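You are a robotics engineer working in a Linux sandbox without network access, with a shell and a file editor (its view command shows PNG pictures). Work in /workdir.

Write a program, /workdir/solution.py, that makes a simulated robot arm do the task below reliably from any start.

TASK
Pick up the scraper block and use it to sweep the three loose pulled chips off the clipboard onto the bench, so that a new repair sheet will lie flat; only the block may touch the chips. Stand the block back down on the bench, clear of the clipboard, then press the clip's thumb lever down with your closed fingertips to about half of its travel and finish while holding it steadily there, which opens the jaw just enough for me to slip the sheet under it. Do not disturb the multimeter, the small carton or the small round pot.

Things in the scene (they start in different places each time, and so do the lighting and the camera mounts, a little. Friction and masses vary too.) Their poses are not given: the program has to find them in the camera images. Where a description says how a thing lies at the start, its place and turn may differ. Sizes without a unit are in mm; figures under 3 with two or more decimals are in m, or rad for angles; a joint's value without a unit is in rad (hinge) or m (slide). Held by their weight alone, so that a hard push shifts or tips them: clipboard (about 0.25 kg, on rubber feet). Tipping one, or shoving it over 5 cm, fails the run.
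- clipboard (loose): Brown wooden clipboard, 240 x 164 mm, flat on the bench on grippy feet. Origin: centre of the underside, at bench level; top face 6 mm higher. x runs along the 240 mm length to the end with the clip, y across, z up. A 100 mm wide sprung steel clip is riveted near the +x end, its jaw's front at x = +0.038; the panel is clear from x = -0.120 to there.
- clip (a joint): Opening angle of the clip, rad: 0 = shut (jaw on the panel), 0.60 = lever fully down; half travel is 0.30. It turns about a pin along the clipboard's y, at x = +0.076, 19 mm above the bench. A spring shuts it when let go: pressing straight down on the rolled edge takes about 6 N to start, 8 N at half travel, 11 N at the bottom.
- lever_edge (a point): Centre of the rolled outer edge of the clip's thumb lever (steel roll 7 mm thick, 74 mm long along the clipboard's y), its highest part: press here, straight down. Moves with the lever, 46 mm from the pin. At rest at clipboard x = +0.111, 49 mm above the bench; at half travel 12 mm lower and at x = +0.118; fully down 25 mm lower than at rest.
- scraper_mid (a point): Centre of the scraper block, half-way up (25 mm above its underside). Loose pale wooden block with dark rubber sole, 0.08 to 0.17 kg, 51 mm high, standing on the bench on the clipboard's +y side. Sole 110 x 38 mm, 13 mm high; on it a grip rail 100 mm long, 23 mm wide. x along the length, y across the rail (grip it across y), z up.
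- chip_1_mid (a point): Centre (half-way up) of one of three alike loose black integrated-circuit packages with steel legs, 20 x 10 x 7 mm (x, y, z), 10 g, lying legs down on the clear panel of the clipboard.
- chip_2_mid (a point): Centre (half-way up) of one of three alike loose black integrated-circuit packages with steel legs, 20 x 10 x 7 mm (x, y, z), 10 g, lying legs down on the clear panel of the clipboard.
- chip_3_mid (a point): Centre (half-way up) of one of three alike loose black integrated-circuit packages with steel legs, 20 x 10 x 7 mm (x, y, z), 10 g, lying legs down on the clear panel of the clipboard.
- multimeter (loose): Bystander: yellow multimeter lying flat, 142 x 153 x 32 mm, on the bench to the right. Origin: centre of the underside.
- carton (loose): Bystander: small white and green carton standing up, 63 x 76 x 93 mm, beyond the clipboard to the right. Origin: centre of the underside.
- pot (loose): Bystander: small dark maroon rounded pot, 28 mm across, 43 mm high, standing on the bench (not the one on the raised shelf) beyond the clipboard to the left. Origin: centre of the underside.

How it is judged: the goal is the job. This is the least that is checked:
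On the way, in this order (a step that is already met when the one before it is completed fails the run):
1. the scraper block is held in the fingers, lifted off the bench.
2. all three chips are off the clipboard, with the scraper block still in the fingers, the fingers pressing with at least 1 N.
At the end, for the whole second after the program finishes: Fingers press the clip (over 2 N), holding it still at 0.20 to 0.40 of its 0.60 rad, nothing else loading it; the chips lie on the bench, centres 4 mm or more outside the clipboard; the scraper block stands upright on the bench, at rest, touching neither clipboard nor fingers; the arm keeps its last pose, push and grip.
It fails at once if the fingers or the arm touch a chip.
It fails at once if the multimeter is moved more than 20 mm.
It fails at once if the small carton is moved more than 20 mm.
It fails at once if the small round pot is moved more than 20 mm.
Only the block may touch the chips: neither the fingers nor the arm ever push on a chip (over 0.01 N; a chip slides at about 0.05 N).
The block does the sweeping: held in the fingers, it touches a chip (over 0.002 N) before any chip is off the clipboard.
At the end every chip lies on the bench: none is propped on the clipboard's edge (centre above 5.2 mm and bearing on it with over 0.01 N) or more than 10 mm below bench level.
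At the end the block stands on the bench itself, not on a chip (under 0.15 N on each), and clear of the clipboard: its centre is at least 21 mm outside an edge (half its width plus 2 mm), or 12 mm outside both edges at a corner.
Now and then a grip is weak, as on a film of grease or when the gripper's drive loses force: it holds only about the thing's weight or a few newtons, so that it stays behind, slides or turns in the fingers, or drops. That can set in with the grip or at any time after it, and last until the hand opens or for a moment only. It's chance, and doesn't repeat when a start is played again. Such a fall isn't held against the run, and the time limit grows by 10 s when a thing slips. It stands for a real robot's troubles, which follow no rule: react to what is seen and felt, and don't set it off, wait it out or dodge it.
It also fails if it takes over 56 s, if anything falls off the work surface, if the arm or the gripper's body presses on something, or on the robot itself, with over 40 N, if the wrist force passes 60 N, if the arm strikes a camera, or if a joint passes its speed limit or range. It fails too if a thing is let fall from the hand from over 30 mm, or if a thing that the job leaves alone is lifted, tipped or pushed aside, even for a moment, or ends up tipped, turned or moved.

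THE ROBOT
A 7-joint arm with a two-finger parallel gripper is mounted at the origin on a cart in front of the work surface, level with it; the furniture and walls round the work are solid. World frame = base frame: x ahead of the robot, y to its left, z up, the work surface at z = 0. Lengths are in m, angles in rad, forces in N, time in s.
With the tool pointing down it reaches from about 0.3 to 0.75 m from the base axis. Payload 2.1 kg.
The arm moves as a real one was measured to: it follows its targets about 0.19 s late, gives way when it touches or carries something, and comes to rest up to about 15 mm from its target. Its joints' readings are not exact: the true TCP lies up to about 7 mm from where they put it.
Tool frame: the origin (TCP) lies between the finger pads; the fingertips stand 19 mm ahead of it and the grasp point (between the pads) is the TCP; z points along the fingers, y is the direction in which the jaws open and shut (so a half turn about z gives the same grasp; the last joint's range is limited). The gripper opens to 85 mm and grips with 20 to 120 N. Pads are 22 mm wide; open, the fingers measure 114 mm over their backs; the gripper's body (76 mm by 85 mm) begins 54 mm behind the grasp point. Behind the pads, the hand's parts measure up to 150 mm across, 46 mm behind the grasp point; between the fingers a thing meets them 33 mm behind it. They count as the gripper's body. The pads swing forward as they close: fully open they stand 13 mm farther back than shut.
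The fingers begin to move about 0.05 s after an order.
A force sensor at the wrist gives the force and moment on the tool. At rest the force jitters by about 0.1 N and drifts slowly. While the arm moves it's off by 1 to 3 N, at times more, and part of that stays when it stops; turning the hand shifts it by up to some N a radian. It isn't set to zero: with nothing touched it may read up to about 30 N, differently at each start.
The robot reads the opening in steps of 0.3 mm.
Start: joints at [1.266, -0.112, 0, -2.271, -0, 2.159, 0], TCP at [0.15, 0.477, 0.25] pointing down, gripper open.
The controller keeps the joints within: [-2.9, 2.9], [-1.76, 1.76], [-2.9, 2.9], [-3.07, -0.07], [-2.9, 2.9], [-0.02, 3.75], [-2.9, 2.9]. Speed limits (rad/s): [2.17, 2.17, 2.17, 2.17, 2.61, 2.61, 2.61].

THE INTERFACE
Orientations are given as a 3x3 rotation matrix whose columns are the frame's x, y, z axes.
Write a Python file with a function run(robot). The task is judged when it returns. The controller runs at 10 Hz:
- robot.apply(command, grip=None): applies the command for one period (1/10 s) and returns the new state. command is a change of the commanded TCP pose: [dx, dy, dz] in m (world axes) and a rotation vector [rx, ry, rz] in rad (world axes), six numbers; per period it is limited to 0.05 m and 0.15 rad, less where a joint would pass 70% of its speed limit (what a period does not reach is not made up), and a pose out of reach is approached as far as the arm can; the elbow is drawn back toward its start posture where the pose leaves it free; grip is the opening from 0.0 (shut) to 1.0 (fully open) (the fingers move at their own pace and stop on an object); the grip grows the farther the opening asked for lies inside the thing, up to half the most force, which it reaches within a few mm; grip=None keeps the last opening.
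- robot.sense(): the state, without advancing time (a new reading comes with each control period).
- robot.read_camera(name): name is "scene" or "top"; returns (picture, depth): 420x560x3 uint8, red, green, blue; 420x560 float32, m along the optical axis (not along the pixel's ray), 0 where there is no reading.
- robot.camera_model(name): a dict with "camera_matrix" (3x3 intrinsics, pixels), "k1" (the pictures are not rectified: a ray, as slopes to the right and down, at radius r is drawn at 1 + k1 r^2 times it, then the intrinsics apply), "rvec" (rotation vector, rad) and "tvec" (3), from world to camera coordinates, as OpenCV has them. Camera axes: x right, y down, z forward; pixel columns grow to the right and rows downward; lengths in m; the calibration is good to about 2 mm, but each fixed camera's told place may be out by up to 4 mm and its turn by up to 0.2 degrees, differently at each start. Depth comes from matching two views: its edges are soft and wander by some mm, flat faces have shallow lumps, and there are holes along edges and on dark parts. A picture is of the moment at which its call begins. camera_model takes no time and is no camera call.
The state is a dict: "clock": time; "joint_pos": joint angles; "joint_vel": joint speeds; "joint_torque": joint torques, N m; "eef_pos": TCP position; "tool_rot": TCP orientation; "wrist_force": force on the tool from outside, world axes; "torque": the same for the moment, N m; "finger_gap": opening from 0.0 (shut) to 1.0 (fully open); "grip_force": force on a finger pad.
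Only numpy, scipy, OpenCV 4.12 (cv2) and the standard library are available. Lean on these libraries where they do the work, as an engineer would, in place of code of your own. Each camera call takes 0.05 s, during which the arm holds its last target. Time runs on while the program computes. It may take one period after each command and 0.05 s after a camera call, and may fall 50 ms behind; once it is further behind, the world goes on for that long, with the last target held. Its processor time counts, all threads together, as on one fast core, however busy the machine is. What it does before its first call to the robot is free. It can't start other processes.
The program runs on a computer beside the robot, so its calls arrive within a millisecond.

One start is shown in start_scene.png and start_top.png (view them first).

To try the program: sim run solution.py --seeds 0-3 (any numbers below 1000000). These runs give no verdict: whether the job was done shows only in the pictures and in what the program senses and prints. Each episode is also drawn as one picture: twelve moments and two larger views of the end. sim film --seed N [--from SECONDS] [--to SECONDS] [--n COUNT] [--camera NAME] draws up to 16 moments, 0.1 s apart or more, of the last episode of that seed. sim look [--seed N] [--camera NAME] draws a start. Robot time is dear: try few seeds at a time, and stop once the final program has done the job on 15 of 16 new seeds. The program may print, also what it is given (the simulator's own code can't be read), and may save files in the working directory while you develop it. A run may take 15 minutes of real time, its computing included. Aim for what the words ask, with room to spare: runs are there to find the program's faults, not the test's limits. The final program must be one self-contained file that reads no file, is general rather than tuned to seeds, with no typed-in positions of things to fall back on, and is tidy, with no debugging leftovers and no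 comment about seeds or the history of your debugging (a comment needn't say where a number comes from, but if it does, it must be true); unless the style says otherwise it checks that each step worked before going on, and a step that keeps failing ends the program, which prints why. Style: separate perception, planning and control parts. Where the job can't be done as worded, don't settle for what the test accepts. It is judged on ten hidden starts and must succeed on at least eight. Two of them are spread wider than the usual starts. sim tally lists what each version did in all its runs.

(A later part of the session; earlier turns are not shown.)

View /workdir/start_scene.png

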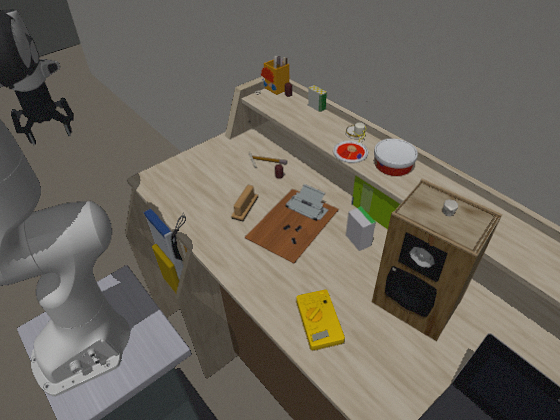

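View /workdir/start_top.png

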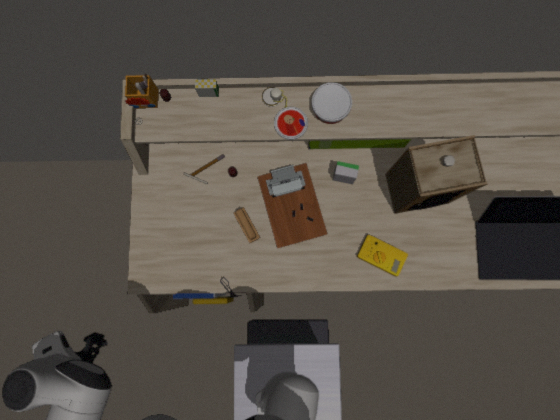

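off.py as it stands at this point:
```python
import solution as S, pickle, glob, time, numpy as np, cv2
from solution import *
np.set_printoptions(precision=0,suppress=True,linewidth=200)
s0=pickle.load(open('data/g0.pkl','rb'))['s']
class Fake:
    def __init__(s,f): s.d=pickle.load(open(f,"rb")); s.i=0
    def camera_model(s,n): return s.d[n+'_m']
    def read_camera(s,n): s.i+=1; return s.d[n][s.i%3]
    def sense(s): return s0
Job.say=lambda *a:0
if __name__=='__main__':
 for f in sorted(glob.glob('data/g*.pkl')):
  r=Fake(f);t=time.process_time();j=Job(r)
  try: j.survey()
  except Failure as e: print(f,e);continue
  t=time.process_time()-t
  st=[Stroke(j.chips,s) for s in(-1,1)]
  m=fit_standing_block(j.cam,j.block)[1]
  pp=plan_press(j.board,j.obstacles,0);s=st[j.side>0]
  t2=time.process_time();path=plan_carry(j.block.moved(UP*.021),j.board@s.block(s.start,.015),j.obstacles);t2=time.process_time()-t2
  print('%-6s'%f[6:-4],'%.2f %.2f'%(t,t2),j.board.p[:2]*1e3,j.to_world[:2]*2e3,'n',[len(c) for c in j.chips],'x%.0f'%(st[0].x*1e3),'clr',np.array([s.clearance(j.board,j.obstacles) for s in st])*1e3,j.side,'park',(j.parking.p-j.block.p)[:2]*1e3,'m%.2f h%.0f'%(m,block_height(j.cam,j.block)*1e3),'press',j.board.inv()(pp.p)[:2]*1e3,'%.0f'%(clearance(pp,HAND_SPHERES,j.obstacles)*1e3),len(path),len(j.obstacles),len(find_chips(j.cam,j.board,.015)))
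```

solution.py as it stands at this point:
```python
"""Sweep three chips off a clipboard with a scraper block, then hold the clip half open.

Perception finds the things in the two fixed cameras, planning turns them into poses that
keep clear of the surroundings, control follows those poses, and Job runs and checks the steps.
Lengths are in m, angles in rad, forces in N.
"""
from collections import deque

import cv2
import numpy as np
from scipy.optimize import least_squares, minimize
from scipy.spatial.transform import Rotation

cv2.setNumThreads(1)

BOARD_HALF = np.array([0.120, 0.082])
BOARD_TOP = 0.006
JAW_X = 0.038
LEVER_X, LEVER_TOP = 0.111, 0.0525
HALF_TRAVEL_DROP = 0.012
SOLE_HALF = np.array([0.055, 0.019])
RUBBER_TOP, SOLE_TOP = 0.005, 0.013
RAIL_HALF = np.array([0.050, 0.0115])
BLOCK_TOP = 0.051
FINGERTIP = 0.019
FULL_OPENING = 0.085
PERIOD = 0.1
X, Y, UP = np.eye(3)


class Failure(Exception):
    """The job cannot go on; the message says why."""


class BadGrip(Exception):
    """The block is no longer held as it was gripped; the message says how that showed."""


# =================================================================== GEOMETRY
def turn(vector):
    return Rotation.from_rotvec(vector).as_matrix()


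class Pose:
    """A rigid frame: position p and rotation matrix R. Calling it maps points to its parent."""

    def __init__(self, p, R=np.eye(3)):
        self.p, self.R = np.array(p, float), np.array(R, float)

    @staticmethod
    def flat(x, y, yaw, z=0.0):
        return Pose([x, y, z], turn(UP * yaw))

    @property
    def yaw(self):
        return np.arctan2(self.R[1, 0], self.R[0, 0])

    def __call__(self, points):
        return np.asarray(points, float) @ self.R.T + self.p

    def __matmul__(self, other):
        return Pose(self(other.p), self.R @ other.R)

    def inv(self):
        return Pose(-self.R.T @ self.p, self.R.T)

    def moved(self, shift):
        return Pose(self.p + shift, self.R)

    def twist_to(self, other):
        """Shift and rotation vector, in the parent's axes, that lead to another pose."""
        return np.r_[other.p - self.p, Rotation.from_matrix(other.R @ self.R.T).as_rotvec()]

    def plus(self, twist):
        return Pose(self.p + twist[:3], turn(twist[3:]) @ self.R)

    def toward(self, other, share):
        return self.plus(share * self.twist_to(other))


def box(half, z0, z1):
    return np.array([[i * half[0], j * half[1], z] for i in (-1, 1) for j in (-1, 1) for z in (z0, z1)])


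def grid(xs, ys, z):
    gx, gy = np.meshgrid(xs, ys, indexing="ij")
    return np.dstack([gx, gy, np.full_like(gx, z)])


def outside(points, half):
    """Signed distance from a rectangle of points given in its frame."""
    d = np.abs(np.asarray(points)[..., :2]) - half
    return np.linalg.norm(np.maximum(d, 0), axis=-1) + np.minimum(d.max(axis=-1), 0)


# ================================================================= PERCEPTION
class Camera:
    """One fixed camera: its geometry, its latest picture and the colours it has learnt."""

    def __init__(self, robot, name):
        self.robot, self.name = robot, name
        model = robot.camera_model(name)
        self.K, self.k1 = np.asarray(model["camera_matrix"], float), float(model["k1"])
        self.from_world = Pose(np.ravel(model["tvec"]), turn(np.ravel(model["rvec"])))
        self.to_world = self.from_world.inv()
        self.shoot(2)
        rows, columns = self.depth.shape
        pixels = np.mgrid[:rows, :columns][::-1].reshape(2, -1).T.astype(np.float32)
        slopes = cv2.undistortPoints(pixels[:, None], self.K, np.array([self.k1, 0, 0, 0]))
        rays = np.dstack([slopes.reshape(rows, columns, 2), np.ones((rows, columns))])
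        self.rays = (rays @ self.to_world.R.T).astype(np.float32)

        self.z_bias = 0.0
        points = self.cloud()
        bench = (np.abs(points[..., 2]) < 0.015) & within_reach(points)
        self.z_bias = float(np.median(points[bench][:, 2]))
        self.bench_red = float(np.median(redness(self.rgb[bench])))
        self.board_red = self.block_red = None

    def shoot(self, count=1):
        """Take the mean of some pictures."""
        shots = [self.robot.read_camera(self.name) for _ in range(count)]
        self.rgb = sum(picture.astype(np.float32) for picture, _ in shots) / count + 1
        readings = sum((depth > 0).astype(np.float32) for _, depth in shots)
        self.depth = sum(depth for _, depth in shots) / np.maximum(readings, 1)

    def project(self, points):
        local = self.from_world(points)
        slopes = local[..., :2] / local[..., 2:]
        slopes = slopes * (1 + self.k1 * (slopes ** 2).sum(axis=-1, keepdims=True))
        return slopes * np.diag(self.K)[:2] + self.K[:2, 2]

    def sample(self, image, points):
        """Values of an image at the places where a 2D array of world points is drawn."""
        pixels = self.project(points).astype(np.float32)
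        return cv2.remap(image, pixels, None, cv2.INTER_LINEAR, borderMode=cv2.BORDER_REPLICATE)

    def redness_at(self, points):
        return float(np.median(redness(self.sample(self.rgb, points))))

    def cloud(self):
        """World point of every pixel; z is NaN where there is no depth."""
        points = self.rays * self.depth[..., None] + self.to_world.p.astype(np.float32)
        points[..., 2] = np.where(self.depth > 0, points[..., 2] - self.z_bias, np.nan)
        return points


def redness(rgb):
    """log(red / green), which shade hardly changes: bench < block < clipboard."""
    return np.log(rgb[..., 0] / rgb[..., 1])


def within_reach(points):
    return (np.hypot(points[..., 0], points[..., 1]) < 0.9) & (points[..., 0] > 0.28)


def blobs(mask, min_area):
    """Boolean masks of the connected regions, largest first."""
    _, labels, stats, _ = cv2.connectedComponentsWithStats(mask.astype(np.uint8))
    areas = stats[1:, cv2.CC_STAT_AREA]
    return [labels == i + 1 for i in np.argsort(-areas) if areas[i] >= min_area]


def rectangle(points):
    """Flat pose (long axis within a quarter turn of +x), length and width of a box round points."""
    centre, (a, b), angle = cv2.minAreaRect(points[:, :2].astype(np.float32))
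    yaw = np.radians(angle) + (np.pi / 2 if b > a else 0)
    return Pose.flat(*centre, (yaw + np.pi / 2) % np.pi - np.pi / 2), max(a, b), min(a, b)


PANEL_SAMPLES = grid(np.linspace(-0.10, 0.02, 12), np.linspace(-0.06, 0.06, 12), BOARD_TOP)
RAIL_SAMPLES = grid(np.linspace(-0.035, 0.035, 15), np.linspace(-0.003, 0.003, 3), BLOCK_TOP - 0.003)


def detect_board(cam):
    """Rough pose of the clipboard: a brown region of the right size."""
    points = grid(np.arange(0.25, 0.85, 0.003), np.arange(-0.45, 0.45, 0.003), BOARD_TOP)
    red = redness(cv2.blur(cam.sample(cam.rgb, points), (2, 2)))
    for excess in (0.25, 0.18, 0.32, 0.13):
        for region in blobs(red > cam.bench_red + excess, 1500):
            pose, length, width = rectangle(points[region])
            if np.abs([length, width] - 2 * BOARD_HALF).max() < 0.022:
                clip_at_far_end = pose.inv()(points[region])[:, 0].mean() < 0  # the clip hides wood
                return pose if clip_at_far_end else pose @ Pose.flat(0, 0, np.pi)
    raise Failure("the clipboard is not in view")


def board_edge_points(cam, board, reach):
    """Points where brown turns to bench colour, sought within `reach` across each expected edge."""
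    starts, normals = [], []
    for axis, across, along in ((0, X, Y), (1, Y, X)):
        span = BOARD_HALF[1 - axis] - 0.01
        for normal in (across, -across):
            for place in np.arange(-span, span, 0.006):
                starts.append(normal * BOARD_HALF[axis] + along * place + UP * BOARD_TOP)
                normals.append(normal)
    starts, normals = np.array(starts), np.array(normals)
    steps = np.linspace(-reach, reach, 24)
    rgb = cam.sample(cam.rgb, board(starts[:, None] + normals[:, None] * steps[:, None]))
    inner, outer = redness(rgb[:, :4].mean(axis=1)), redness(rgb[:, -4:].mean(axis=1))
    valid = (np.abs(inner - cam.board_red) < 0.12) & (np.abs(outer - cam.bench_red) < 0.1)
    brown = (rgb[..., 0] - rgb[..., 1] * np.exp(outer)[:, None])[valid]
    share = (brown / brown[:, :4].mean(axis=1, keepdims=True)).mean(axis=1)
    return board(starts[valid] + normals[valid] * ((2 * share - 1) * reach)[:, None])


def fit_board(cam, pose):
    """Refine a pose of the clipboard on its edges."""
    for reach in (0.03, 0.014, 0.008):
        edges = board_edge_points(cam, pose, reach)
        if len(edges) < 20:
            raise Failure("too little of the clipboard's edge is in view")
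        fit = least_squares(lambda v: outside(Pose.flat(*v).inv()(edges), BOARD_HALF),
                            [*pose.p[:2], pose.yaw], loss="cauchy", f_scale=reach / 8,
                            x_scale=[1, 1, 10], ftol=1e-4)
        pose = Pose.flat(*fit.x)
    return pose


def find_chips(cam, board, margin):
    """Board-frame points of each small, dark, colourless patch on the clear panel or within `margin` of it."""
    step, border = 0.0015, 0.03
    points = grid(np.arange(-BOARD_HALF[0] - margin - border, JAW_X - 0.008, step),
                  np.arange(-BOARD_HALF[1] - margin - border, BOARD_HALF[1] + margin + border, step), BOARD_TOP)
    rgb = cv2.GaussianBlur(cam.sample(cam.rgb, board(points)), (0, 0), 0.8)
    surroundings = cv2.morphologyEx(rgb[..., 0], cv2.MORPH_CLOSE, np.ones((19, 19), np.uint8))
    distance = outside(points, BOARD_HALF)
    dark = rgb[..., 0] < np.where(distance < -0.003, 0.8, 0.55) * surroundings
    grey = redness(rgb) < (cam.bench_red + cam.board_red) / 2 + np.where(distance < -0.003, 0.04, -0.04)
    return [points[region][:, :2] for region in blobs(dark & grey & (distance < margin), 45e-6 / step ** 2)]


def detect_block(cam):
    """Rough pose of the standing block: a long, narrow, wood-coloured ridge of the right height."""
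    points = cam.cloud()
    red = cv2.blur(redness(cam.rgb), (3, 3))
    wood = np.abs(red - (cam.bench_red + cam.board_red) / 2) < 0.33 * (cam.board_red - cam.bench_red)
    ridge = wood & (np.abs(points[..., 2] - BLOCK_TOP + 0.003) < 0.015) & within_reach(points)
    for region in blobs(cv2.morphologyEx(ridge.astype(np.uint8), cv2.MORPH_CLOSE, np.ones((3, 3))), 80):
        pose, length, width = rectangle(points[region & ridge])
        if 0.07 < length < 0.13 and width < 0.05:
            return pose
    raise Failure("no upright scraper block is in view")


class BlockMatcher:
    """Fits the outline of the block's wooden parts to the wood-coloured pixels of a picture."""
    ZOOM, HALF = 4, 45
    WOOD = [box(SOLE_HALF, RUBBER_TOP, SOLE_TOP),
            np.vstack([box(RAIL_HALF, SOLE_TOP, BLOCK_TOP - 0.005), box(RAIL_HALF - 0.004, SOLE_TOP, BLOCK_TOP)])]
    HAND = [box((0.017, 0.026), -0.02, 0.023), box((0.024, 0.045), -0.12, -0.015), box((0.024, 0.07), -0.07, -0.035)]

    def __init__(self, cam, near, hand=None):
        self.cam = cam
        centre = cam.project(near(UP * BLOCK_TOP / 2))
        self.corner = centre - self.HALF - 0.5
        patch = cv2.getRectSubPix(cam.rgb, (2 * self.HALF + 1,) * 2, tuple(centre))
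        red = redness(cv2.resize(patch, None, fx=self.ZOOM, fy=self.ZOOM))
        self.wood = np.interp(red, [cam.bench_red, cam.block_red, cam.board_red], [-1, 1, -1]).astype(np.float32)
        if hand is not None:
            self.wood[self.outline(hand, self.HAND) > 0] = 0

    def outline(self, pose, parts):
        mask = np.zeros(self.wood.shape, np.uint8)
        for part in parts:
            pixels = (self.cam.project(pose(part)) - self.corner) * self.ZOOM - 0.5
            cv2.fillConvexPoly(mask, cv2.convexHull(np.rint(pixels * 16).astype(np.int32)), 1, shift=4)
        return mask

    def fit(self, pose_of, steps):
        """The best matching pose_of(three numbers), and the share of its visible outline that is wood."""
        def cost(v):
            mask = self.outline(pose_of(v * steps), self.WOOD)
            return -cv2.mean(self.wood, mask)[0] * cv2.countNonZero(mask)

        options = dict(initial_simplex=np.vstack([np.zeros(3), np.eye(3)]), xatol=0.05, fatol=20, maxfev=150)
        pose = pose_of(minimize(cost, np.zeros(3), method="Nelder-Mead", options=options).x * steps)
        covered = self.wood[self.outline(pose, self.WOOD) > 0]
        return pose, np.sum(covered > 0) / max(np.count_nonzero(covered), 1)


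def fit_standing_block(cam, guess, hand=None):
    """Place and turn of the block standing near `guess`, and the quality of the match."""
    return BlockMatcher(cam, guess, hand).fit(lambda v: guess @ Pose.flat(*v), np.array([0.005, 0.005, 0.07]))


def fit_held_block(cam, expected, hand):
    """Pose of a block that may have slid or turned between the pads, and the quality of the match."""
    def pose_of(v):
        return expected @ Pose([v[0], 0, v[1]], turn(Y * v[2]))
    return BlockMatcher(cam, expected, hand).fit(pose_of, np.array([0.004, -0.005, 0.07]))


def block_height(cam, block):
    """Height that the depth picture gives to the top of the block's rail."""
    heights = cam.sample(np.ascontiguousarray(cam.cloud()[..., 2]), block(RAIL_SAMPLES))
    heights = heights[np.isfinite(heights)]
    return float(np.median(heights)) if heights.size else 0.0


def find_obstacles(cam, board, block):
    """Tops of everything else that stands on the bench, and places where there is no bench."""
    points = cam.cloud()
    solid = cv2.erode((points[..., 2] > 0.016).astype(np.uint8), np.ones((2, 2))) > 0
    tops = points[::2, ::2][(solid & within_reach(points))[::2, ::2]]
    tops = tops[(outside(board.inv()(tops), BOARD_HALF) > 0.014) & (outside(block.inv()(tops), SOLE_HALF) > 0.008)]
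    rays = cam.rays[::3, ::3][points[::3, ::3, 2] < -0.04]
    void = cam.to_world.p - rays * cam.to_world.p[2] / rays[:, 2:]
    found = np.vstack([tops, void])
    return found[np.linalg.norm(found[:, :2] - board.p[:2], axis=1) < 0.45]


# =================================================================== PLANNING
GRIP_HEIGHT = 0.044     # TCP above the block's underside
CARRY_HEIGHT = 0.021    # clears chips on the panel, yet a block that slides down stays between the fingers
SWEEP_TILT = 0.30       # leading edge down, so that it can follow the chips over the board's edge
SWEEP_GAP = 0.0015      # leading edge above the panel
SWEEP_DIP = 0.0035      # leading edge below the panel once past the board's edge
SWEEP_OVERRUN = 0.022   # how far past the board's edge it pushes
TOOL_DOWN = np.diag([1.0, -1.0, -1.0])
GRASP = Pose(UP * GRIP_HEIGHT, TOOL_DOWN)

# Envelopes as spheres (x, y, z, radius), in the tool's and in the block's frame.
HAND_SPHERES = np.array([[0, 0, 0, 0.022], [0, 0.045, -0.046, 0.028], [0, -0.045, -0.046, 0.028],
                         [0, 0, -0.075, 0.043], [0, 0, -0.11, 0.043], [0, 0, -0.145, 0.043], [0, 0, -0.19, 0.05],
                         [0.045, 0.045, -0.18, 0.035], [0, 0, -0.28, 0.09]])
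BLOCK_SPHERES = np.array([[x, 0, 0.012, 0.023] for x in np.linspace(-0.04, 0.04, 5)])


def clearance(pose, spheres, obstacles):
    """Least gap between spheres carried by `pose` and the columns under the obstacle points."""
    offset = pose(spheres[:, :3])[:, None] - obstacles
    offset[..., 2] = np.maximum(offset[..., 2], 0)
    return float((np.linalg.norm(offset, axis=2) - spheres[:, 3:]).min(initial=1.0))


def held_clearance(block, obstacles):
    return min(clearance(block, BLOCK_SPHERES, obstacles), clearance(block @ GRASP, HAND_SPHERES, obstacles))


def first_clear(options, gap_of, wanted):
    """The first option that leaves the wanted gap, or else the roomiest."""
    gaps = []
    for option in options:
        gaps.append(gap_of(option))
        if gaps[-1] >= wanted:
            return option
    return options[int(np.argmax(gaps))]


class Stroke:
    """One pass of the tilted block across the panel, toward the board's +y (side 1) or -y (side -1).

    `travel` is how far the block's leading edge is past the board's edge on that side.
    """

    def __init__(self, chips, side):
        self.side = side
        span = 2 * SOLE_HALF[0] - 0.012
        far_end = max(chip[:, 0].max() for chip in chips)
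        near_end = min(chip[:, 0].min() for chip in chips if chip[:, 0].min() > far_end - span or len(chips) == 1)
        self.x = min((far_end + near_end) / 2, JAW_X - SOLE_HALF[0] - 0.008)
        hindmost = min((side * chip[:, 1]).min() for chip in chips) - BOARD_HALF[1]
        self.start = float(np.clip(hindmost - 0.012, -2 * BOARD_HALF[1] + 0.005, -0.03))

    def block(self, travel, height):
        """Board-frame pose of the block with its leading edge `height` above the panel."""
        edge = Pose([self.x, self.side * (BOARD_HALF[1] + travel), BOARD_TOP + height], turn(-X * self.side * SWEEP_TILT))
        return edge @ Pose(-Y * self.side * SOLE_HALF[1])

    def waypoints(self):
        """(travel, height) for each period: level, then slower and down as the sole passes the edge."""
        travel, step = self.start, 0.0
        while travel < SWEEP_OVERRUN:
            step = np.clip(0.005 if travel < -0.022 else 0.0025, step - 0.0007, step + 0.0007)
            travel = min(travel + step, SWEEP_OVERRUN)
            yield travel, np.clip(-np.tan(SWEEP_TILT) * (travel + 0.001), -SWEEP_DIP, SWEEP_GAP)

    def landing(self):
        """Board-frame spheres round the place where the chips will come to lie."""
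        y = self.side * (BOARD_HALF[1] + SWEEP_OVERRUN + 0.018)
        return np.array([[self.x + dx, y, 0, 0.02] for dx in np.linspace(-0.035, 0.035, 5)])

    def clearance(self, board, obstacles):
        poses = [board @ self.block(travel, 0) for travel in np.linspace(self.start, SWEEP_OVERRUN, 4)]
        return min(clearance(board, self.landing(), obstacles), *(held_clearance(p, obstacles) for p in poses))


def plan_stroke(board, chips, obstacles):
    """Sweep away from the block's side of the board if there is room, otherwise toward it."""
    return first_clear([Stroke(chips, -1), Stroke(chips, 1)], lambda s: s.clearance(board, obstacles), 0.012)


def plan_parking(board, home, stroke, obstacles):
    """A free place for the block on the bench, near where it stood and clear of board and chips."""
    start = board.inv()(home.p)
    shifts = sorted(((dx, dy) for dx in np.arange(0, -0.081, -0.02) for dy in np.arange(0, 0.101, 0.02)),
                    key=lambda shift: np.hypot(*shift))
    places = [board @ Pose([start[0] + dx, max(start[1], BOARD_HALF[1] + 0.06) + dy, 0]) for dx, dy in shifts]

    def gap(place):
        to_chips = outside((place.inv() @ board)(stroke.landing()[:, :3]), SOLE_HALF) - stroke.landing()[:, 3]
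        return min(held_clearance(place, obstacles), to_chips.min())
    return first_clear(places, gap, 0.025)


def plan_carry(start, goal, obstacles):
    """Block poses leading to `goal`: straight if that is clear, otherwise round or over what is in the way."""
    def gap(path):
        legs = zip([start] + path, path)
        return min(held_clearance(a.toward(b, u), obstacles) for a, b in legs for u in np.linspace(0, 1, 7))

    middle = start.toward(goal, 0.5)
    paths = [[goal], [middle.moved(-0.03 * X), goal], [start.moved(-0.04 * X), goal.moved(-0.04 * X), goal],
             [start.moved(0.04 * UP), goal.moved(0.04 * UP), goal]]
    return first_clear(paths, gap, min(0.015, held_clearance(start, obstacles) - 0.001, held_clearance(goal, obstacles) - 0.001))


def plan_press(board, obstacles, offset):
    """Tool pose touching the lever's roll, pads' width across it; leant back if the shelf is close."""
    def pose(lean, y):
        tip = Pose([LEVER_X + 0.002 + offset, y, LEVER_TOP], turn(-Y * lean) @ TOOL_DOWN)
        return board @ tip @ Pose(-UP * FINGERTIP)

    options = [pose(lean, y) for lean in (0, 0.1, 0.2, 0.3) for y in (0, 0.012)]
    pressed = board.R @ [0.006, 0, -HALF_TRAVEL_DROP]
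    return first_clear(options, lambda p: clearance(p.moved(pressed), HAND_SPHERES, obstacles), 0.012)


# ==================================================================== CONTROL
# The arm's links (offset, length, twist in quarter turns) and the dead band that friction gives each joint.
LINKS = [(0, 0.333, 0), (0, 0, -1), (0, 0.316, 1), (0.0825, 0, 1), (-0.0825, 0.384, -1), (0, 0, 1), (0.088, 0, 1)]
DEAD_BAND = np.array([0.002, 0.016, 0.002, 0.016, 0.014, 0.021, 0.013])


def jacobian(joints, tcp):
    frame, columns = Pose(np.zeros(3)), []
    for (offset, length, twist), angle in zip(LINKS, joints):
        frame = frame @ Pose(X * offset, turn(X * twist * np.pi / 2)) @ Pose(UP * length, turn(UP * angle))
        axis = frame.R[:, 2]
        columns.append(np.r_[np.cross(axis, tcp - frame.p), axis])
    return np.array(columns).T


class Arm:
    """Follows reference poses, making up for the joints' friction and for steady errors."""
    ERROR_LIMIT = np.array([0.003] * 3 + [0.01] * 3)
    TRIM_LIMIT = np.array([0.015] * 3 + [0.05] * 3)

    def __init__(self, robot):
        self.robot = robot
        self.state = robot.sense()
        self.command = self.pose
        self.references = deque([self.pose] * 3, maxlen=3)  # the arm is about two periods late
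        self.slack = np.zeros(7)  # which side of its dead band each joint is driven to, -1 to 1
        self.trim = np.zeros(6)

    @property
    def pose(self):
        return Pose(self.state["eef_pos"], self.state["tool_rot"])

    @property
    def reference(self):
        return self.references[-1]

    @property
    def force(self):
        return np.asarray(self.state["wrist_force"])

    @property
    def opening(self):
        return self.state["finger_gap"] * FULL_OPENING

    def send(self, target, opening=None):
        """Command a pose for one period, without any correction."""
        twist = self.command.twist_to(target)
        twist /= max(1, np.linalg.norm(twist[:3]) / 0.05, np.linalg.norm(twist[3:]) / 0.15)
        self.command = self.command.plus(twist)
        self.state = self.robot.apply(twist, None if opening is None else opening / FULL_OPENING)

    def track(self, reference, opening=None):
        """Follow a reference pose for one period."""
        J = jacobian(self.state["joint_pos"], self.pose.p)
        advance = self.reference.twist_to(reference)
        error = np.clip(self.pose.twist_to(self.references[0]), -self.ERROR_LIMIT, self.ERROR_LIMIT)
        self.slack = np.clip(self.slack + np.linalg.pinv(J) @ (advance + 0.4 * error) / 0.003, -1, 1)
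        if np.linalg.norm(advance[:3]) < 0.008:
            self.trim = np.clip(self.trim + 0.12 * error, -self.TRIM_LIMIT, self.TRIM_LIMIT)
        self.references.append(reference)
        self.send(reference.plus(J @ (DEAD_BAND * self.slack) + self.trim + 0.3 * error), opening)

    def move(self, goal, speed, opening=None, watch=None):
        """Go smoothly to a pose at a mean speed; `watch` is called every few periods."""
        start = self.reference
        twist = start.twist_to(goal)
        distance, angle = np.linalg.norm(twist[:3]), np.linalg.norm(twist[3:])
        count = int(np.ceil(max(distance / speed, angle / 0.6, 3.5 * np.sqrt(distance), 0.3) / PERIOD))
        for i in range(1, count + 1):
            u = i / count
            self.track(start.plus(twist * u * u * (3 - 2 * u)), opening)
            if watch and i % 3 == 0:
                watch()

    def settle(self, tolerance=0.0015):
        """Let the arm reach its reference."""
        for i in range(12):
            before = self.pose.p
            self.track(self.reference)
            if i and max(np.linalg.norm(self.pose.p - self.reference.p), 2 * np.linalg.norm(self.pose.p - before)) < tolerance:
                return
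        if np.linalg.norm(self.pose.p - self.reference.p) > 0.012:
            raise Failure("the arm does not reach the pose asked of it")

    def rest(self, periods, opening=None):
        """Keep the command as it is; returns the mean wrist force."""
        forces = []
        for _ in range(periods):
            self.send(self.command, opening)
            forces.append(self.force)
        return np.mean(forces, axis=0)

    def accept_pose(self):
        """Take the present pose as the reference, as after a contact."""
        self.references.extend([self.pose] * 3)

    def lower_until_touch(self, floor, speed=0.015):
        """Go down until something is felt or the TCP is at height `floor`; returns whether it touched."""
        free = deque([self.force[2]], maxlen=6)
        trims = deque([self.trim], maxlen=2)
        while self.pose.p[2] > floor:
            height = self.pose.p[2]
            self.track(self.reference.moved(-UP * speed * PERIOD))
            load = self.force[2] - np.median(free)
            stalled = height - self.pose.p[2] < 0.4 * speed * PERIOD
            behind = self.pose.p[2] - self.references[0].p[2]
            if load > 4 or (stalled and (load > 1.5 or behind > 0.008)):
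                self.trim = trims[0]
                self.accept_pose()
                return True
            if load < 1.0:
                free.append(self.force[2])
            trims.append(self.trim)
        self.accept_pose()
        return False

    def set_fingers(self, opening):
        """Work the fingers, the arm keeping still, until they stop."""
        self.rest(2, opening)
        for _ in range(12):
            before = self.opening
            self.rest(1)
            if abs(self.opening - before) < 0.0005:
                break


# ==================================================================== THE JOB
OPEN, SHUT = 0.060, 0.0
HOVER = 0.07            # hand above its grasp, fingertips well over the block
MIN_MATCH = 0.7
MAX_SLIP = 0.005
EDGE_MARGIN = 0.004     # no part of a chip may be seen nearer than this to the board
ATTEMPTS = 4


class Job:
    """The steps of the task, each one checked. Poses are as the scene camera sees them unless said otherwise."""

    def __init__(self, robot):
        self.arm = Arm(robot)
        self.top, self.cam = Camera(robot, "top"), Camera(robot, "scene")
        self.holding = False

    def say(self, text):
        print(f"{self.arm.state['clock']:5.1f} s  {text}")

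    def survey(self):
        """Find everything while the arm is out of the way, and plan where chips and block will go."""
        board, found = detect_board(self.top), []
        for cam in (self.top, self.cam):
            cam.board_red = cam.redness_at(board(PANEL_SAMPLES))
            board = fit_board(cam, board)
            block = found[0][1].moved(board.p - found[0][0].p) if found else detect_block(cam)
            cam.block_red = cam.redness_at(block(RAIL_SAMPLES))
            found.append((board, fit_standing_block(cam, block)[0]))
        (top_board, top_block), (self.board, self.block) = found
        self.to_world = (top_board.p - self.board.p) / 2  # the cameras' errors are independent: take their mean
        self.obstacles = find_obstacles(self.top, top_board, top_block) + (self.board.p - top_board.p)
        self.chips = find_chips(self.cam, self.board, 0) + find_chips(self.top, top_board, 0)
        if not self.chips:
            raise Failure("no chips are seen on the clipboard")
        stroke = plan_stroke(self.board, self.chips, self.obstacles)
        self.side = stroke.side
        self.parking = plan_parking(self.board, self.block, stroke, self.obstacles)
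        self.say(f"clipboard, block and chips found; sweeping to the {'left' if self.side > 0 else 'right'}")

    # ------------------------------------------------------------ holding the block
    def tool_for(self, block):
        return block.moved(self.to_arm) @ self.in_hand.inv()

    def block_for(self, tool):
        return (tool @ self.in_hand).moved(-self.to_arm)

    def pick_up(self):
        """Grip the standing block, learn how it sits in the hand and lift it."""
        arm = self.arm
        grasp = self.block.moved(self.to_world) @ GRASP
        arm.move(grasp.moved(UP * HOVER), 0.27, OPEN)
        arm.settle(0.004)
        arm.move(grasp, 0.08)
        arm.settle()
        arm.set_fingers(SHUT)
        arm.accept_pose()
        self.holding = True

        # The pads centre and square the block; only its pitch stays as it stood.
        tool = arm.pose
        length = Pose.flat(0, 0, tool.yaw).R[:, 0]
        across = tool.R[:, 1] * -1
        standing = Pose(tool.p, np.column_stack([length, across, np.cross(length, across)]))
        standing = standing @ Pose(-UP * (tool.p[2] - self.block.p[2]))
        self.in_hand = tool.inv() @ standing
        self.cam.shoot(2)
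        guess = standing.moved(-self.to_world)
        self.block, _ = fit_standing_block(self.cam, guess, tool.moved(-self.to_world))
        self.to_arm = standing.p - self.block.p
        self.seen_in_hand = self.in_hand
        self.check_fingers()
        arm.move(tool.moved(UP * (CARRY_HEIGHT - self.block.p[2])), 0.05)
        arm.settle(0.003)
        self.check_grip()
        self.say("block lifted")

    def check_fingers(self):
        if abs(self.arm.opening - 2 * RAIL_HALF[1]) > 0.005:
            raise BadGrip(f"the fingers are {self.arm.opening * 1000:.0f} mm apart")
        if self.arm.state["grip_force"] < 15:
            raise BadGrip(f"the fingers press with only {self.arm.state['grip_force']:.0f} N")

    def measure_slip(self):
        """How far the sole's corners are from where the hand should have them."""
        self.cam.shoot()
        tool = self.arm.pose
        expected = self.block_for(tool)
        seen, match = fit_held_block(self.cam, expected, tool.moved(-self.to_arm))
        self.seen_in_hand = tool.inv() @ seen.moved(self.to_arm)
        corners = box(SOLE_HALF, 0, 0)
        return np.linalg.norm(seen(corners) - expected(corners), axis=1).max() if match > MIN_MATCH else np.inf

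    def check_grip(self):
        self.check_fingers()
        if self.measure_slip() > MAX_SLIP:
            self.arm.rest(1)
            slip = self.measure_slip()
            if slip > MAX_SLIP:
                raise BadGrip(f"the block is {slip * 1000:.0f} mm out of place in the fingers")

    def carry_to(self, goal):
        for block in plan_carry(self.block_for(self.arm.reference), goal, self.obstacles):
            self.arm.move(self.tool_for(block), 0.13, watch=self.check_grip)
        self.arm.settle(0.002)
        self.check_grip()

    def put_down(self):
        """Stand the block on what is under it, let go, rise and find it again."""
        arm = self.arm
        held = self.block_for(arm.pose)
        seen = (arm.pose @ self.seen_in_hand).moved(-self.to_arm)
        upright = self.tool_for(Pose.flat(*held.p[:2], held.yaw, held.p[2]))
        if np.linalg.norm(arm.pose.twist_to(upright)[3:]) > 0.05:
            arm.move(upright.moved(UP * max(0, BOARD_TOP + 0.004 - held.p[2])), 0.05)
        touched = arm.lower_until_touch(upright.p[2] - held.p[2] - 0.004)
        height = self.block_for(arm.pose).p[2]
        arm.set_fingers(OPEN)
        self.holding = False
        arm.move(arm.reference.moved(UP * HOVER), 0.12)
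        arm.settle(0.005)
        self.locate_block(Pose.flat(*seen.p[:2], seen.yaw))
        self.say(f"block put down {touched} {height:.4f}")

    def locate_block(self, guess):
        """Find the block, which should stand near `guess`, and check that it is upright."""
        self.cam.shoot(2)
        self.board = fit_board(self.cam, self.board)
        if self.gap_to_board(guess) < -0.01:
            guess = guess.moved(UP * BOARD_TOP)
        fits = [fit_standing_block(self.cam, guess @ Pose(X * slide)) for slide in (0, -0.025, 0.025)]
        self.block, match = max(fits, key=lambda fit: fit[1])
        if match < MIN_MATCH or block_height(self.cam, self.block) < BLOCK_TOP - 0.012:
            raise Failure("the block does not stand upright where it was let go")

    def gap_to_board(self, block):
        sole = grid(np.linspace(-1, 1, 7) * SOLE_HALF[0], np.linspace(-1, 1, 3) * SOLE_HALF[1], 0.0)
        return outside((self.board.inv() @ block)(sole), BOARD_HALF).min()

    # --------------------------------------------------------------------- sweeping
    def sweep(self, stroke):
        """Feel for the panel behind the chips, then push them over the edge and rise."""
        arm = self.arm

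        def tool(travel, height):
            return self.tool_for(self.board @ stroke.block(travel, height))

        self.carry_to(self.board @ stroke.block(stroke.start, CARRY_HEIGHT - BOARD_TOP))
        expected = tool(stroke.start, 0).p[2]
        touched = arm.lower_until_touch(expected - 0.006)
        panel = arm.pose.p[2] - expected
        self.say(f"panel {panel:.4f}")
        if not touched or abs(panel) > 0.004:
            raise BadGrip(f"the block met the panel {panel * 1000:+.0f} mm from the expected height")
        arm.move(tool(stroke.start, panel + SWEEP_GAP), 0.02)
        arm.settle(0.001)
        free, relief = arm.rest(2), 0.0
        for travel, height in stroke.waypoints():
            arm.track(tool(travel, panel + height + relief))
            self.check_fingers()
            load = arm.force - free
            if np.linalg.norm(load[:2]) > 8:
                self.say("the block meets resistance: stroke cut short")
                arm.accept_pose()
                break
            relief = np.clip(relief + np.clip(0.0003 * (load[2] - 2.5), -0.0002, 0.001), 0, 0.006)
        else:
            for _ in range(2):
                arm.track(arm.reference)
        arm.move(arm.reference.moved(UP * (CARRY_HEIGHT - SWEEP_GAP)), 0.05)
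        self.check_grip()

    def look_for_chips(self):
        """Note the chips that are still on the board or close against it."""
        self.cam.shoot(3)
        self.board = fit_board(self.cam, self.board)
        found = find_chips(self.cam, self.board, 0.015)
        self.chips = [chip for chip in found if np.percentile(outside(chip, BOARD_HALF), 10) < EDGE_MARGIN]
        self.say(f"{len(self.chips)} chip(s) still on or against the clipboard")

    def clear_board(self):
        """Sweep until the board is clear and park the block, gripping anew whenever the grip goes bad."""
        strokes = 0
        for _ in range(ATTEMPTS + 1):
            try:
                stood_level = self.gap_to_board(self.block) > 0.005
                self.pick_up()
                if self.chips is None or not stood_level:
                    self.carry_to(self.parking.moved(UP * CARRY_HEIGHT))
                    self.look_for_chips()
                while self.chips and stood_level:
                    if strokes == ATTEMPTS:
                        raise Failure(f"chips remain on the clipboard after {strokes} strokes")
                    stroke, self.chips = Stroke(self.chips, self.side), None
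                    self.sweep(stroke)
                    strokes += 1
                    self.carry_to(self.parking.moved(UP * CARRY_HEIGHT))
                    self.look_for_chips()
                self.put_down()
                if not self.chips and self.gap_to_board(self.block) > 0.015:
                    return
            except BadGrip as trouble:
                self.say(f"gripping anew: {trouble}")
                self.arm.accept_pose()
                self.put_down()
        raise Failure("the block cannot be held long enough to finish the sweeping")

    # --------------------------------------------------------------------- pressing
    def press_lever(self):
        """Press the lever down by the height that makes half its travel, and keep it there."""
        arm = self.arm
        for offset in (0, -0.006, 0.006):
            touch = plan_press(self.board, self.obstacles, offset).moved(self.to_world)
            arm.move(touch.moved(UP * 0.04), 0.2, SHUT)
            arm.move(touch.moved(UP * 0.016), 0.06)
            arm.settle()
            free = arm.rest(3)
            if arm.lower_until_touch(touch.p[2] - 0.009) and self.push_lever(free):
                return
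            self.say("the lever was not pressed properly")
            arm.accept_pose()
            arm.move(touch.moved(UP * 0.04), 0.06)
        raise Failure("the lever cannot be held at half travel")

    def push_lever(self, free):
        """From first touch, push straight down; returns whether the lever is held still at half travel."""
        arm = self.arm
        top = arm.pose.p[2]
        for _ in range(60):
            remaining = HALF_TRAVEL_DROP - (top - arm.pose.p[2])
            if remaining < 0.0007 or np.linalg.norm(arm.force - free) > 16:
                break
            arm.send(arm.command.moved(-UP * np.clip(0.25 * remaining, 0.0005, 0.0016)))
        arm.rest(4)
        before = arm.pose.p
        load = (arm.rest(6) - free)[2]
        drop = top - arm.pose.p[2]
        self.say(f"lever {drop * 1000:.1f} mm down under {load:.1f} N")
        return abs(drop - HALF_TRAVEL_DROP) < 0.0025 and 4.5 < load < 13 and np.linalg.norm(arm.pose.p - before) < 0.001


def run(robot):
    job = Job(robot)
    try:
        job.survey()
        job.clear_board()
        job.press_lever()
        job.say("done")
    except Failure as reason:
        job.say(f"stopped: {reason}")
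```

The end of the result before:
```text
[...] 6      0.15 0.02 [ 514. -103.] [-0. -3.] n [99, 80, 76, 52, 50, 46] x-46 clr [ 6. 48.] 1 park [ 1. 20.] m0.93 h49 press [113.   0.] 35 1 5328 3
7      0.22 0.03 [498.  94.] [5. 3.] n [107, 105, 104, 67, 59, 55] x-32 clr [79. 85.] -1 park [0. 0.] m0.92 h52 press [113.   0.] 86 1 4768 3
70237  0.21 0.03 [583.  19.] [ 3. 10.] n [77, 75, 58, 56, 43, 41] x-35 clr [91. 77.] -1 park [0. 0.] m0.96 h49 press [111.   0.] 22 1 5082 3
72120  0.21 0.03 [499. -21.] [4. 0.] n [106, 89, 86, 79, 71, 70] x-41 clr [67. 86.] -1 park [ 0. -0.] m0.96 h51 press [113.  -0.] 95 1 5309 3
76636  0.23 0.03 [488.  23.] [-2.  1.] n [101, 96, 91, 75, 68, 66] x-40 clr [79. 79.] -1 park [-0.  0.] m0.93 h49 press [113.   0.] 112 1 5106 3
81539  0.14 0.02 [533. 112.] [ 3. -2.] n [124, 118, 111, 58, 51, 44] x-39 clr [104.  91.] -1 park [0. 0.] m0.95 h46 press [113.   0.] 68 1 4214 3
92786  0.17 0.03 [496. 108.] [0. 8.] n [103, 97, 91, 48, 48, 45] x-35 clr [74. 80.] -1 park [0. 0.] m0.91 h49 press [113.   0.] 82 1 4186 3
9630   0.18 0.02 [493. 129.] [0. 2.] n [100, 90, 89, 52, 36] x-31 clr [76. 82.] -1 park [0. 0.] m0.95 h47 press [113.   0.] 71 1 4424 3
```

```bash
cd /workdir; cat > t6.py <<'E'
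from off import *
ims=[]
for k in('26932','17408','6','70237'):
  j=Job(Fake(f'data/g{k}.pkl'));j.survey();c=j.cam
  print(c.bench_red,c.block_red,c.board_red,j.top.bench_red,j.top.block_red,j.top.board_red)
  m=BlockMatcher(c,j.block);im=cv2.applyColorMap(((m.wood+1)*127).astype(np.uint8),cv2.COLORMAP_VIRIDIS)
  cv2.drawContours(im,cv2.findContours(m.outline(j.block,m.WOOD),0,1)[0],-1,(0,0,255));ims.append(im)
cv2.imwrite('o.png',np.hstack(ims))
E
python3 t6.py
```

View /workdir/o.png

```text
0.05893182009458542 0.2162112593650818 0.40005719661712646 0.07101098448038101 0.24295839667320251 0.43790948390960693
0.08299688994884491 0.27632033824920654 0.4057638943195343 0.0835331380367279 0.2600231468677521 0.37834298610687256
0.07383424043655396 0.24337081611156464 0.36443036794662476 0.02542513981461525 0.13807208836078644 0.3671152591705322
-0.005376341752707958 0.15935638546943665 0.3861163556575775 0.020284706726670265 0.09523575752973557 0.38944345712661743
```

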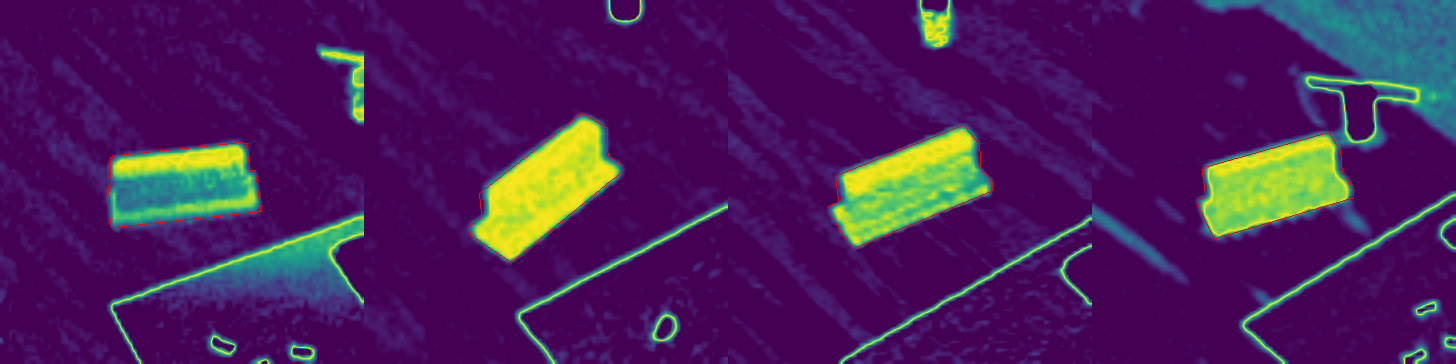

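```bash
cd /workdir; cat > t7.py <<'E'
from off import *
np.set_printoptions(precision=2,suppress=True,linewidth=220,floatmode='fixed')
for f in sorted(glob.glob('data/g*.pkl')):
  j=Job(Fake(f));j.survey();c=j.cam
  m=BlockMatcher(c,j.block);mask=cv2.erode(m.outline(j.block,m.WOOD),np.ones((9,9)))>0
  ce=c.project(j.block(UP*BLOCK_TOP/2));p=cv2.resize(cv2.getRectSubPix(c.rgb,(91,91),tuple(ce)),None,fx=4,fy=4)
  P=c.cloud();b=(abs(P[...,2])<.008)&within_reach(P)&(outside(j.board.inv()(P),BOARD_HALF)>.02)&(P[...,1]>-.3)
  B=c.sample(c.rgb,j.board(PANEL_SAMPLES)).reshape(-1,3);sm=cv2.blur(c.rgb,(3,3))
  print('%-6s'%f[6:-4],*[np.percentile(np.log(x[:,0]/x[:,k]),[10,50,90]) for k in(1,2) for x in(sm[b],p[mask],B)])
E
python3 t7.py
```

```text
0      [0.07 0.07 0.08] [0.22 0.23 0.24] [0.39 0.40 0.41] [0.19 0.21 0.23] [0.63 0.65 0.69] [1.02 1.07 1.11]
1      [0.08 0.09 0.10] [0.23 0.24 0.25] [0.45 0.47 0.48] [0.25 0.28 0.30] [0.71 0.75 0.78] [1.10 1.15 1.21]
10165  [0.08 0.09 0.10] [0.21 0.23 0.25] [0.37 0.39 0.40] [0.24 0.26 0.28] [0.57 0.63 0.68] [0.83 0.88 0.93]
1364   [-0.00  0.03  0.07] [0.20 0.21 0.22] [0.41 0.42 0.44] [0.12 0.17 0.22] [0.58 0.61 0.63] [1.01 1.05 1.10]
17408  [0.07 0.08 0.09] [0.26 0.27 0.28] [0.39 0.41 0.42] [0.21 0.23 0.25] [0.64 0.67 0.70] [0.98 1.04 1.09]
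17540  [0.06 0.06 0.07] [0.23 0.24 0.25] [0.40 0.42 0.43] [0.18 0.20 0.22] [0.60 0.64 0.67] [1.02 1.06 1.09]
2      [0.05 0.06 0.07] [0.19 0.21 0.24] [0.34 0.35 0.37] [0.18 0.20 0.21] [0.46 0.49 0.58] [0.76 0.80 0.84]
20531  [0.06 0.07 0.07] [0.15 0.19 0.20] [0.32 0.33 0.35] [0.19 0.21 0.23] [0.42 0.54 0.59] [0.74 0.78 0.82]
22761  [0.02 0.06 0.10] [0.21 0.23 0.26] [0.38 0.40 0.41] [0.19 0.24 0.29] [0.54 0.60 0.68] [0.88 0.94 0.97]
26932  [0.05 0.06 0.07] [0.13 0.16 0.21] [0.33 0.40 0.42] [0.17 0.19 0.21] [0.33 0.43 0.59] [0.78 1.00 1.05]
27738  [0.03 0.06 0.09] [0.15 0.17 0.20] [0.37 0.39 0.41] [0.17 0.22 0.25] [0.42 0.52 0.59] [0.80 0.86 0.90]
3      [0.05 0.06 0.07] [0.19 0.21 0.22] [0.36 0.38 0.39] [0.18 0.20 0.22] [0.55 0.60 0.64] [0.93 0.98 1.04]
37386  [0.06 0.07 0.08] [0.23 0.25 0.26] [0.40 0.42 0.43] [0.20 0.22 0.24] [0.64 0.67 0.70] [1.06 1.13 1.19]
4      [0.00 0.04 0.08] [0.18 0.21 0.24] [0.37 0.39 0.40] [0.15 0.19 0.24] [0.48 0.55 0.65] [0.86 0.90 0.94]
45437  [0.06 0.07 0.08] [0.25 0.27 0.28] [0.39 0.41 0.42] [0.18 0.20 0.22] [0.61 0.68 0.71] [1.04 1.09 1.13]
46314  [0.05 0.06 0.07] [0.21 0.22 0.22] [0.39 0.41 0.43] [0.18 0.20 0.22] [0.63 0.65 0.67] [0.91 0.98 1.03]
5      [-0.02  0.02  0.08] [0.21 0.23 0.24] [0.42 0.43 0.44] [0.13 0.18 0.25] [0.61 0.65 0.69] [1.10 1.15 1.18]
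50120  [0.08 0.08 0.09] [0.22 0.24 0.24] [0.43 0.44 0.45] [0.20 0.22 0.24] [0.63 0.66 0.69] [1.01 1.05 1.08]
53837  [0.05 0.08 0.09] [0.21 0.23 0.24] [0.43 0.45 0.46] [0.19 0.22 0.25] [0.64 0.70 0.73] [1.05 1.10 1.14]
57566  [0.05 0.06 0.06] [0.20 0.21 0.22] [0.36 0.37 0.38] [0.16 0.18 0.20] [0.62 0.65 0.68] [0.99 1.04 1.08]
6      [0.04 0.07 0.08] [0.19 0.21 0.24] [0.35 0.36 0.38] [0.16 0.20 0.22] [0.49 0.55 0.62] [0.85 0.89 0.93]
7      [0.06 0.07 0.08] [0.19 0.22 0.25] [0.36 0.38 0.39] [0.20 0.22 0.24] [0.50 0.59 0.69] [0.86 0.90 0.94]
70237  [-0.01 -0.01  0.06] [0.17 0.19 0.21] [0.37 0.39 0.40] [0.03 0.09 0.18] [0.61 0.64 0.67] [1.01 1.04 1.08]
72120  [0.05 0.06 0.07] [0.21 0.23 0.24] [0.38 0.41 0.42] [0.17 0.19 0.21] [0.63 0.67 0.70] [0.97 1.04 1.10]
76636  [0.11 0.12 0.13] [0.26 0.27 0.28] [0.41 0.43 0.44] [0.28 0.30 0.32] [0.69 0.74 0.77] [1.05 1.10 1.15]
81539  [0.08 0.09 0.10] [0.19 0.20 0.21] [0.36 0.38 0.40] [0.24 0.26 0.28] [0.58 0.61 0.67] [0.89 0.95 0.99]
92786  [0.09 0.10 0.10] [0.18 0.20 0.21] [0.38 0.39 0.40] [0.23 0.25 0.27] [0.52 0.56 0.64] [0.89 0.95 1.00]
9630   [0.07 0.08 0.09] [0.25 0.26 0.27] [0.39 0.41 0.42] [0.20 0.22 0.24] [0.65 0.67 0.71] [0.99 1.07 1.13]
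```

```bash
cd /workdir; python3 - <<'E'
s=open('solution.py').read()
s=s.replace('''        self.bench_red = float(np.median(redness(self.rgb[bench])))
        self.board_red = self.block_red = None
''','''        red = redness(cv2.blur(self.rgb, (3, 3))[bench])
        self.bench_red = float(np.median(red))
        self.bench_reddest = float(np.percentile(red[red < self.bench_red + 0.11], 90))  # glare pales the rest
        self.board_red = None
''')
s=s.replace('''        self.wood = np.interp(red, [cam.bench_red, cam.block_red, cam.board_red], [-1, 1, -1]).astype(np.float32)
''','''        share = (red - cam.bench_reddest) / (cam.board_red - cam.bench_reddest)
        self.wood = np.interp(share, [0, 0.28, 0.6, 0.95], [-1, 1, 1, -1]).astype(np.float32)
        if floor is not None:
            heights = cv2.getRectSubPix(cam.heights(), size, tuple(centre))
            self.wood[cv2.resize(heights, None, fx=self.ZOOM, fy=self.ZOOM) < floor] = -1
''')
s=s.replace('''    def __init__(self, cam, near, hand=None):
        self.cam = cam
''','''    def __init__(self, cam, near, hand=None, floor=None):
        """Pixels hidden by the hand do not count; those seen lower than `floor` are not the block."""
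        self.cam = cam
        size = (2 * self.HALF + 1,) * 2
''')
s=s.replace("cv2.getRectSubPix(cam.rgb, (2 * self.HALF + 1,) * 2, tuple(centre))","cv2.getRectSubPix(cam.rgb, size, tuple(centre))")
s=s.replace("BlockMatcher(cam, expected, hand).fit(pose_of","BlockMatcher(cam, expected, hand, BOARD_TOP + 0.004).fit(pose_of")
s=s.replace('''    def cloud(self):
        """World point of every pixel; z is NaN where there is no depth."""
        points = self.rays * self.depth[..., None] + self.to_world.p.astype(np.float32)
        points[..., 2] = np.where(self.depth > 0, points[..., 2] - self.z_bias, np.nan)
        return points
''','''    def heights(self):
        """Height above the bench of every pixel; NaN where there is no depth."""
        heights = self.rays[..., 2] * self.depth + np.float32(self.to_world.p[2] - self.z_bias)
        return np.where(self.depth > 0, heights, np.float32(np.nan))

    def cloud(self):
        """World point of every pixel."""
        return np.dstack([self.rays[..., :2] * self.depth[..., None] + self.to_world.p[:2], self.heights()])
''')
s=s.replace("np.ascontiguousarray(cam.cloud()[..., 2])","cam.heights()")
s=s.replace("            cam.block_red = cam.redness_at(block(RAIL_SAMPLES))\n","")
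open('solution.py','w').write(s)
E
python3 off.py | awk '{print $1,$2,$(NF-10),$(NF-9),$(NF-8),$(NF-7)}' | paste - - 
cat > dev.py <<'E'
import sys,pickle,time,numpy as np
src=open('/workdir/solution.py').read()
S={'__name__':'sol'};exec(compile(src,'solution.py','exec'),S)
import os
if os.path.exists('/workdir/patch.py'): exec(open('/workdir/patch.py').read())
def run(robot):
    L=[];pics=[];jobs=[];slips=[]
    Arm,Job=S['Arm'],S['Job']
    send=Arm.send
    def send2(self,*a,**k):
        send(self,*a,**k)
        fr=sys._getframe(1);names=[]
        while fr and len(names)<4: names.append(fr.f_code.co_name);fr=fr.f_back
        L.append(('<'.join(n[:7] for n in names if n not in('track','run')),self.references[0].p,self.references[0].R,self.state,self.command.p))
    Arm.send=send2
    sv=Job.survey
    def sv2(self): jobs.append(self);sv(self)
    Job.survey=sv2
    ms=Job.measure_slip
    def ms2(self):
        r=ms(self);slips.append((self.arm.state['clock'],r));return r
    Job.measure_slip=ms2
    def snap(j,tag): pics.append((tag,j.cam.rgb.clip(0,255).astype(np.uint8),j.cam.depth.astype(np.float16),j.arm.state,j.board.p,j.board.R))
    say=Job.say
    def say2(self,t): say(self,t);snap(self,t)
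    Job.say=say2
    try: S['run'](robot)
    finally:
        j=jobs[0];j.cam.shoot(3);snap(j,'end')
        k=int(abs(robot.camera_model('top')["tvec"][0])*1e8)%100000
        print('key',k,'slip mm',' '.join('%.1f'%(r*1e3) for t,r in slips))
        print('to_world',(j.to_world*1e3).round(1),'to_arm',(getattr(j,'to_arm',np.zeros(3))*1e3).round(1))
        pickle.dump((L,pics,{n:robot.camera_model(n) for n in('top','scene')},dict(bench=j.cam.bench_red,br=j.cam.bench_reddest,board=j.cam.board_red,zb=j.cam.z_bias,side=j.side,tw=j.to_world)),open(f'/workdir/data/r{k}.pkl','wb'))
E
sim run dev.py --seeds 0-1
```

```text
0 0.24 0. -0.] m0.98 h50	1 0.18 [-0. -0.] m0.97 h50
10165 0.20 8. 39.] m0.98 h48	1364 0.16 [0. 0.] m0.95 h49
17408 0.18 3. 40.] m0.97 h50	17540 0.15 0. -0.] m0.99 h48
2 0.16 [0. 0.] m0.97 h51	20531 0.16 [0. 0.] m0.96 h52
22761 0.16 [-0. 0.] m0.95 h47	26932 0.16 [0. 0.] m0.93 h48
27738 0.16 0. -0.] m0.91 h52	3 0.17 [0. 0.] m0.97 h43
37386 0.15 0. -0.] m0.97 h46	4 0.24 [0. 0.] m0.97 h49
45437 0.18 [-0. -0.] m0.97 h49	46314 0.16 [0. 0.] m0.97 h49
5 0.16 0. -0.] m0.96 h49	50120 0.17 0. -0.] m0.96 h48
53837 0.17 0. -0.] m0.95 h49	57566 0.17 [-3. 20.] m0.96 h50
6 0.17 1. 20.] m0.97 h49	7 0.15 0. -0.] m0.96 h52
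70237 0.16 [0. 0.] m0.93 h49	72120 0.16 0. -0.] m0.98 h51
76636 0.15 [-0. 0.] m0.96 h50	81539 0.22 [0. 0.] m0.97 h46
92786 0.16 [0. 0.] m0.93 h49	9630 0.15 [0. 0.] m0.99 h47
seed 0: ran (7.71 s, 0.06 s of it while the program computed)
  peaks (forces smoothed over 0.04 s; joint_speed as a share of its limit): {'wrist_N': 1.23, 'joint_speed': 0.23}
  printed:
      0.0 s  clipboard, block and chips found; sweeping to the right
      6.3 s  stopped: the arm does not reach the pose asked of it
    key 31029 slip mm 
    to_world [1.9 0.1 0. ] to_arm [0. 0. 0.]
seed 1: ran (41.38 s, 0.13 s of it while the program computed)
  peaks (forces smoothed over 0.04 s; joint_speed as a share of its limit): {'wrist_N': 9.39, 'joint_speed': 0.54}
  printed:
      0.0 s  clipboard, block and chips found; sweeping to the right
      7.1 s  block lifted
      9.7 s  gripping anew: the block is 7 mm out of place in the fingers
     14.8 s  block put down True 0.0054
     20.1 s  block lifted
     22.7 s  3 chip(s) still on or against the clipboard
     26.6 s  block put down True -0.0011
     32.0 s  block lifted
     34.9 s  gripping anew: the block is 7 mm out of place in the fingers
     39.9 s  stopped: the arm does not reach the pose asked of it
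    key 42247 slip mm 1.5 0.3 2.3 3.1 5.0 8.6 7.0 2.4 2.7 4.3 4.1 3.7 3.2 1.1 1.6 0.4 5.3 2.3 2.3 9.7 6.8
    to_world [-1.4  3.2  0. ] to_arm [ 2.5  2.1 -0. ]
seed 0 drawn, picture: /workdir/pics/film_32_0.png
seed 1 drawn, picture: /workdir/pics/film_32_1.png
2 run
```

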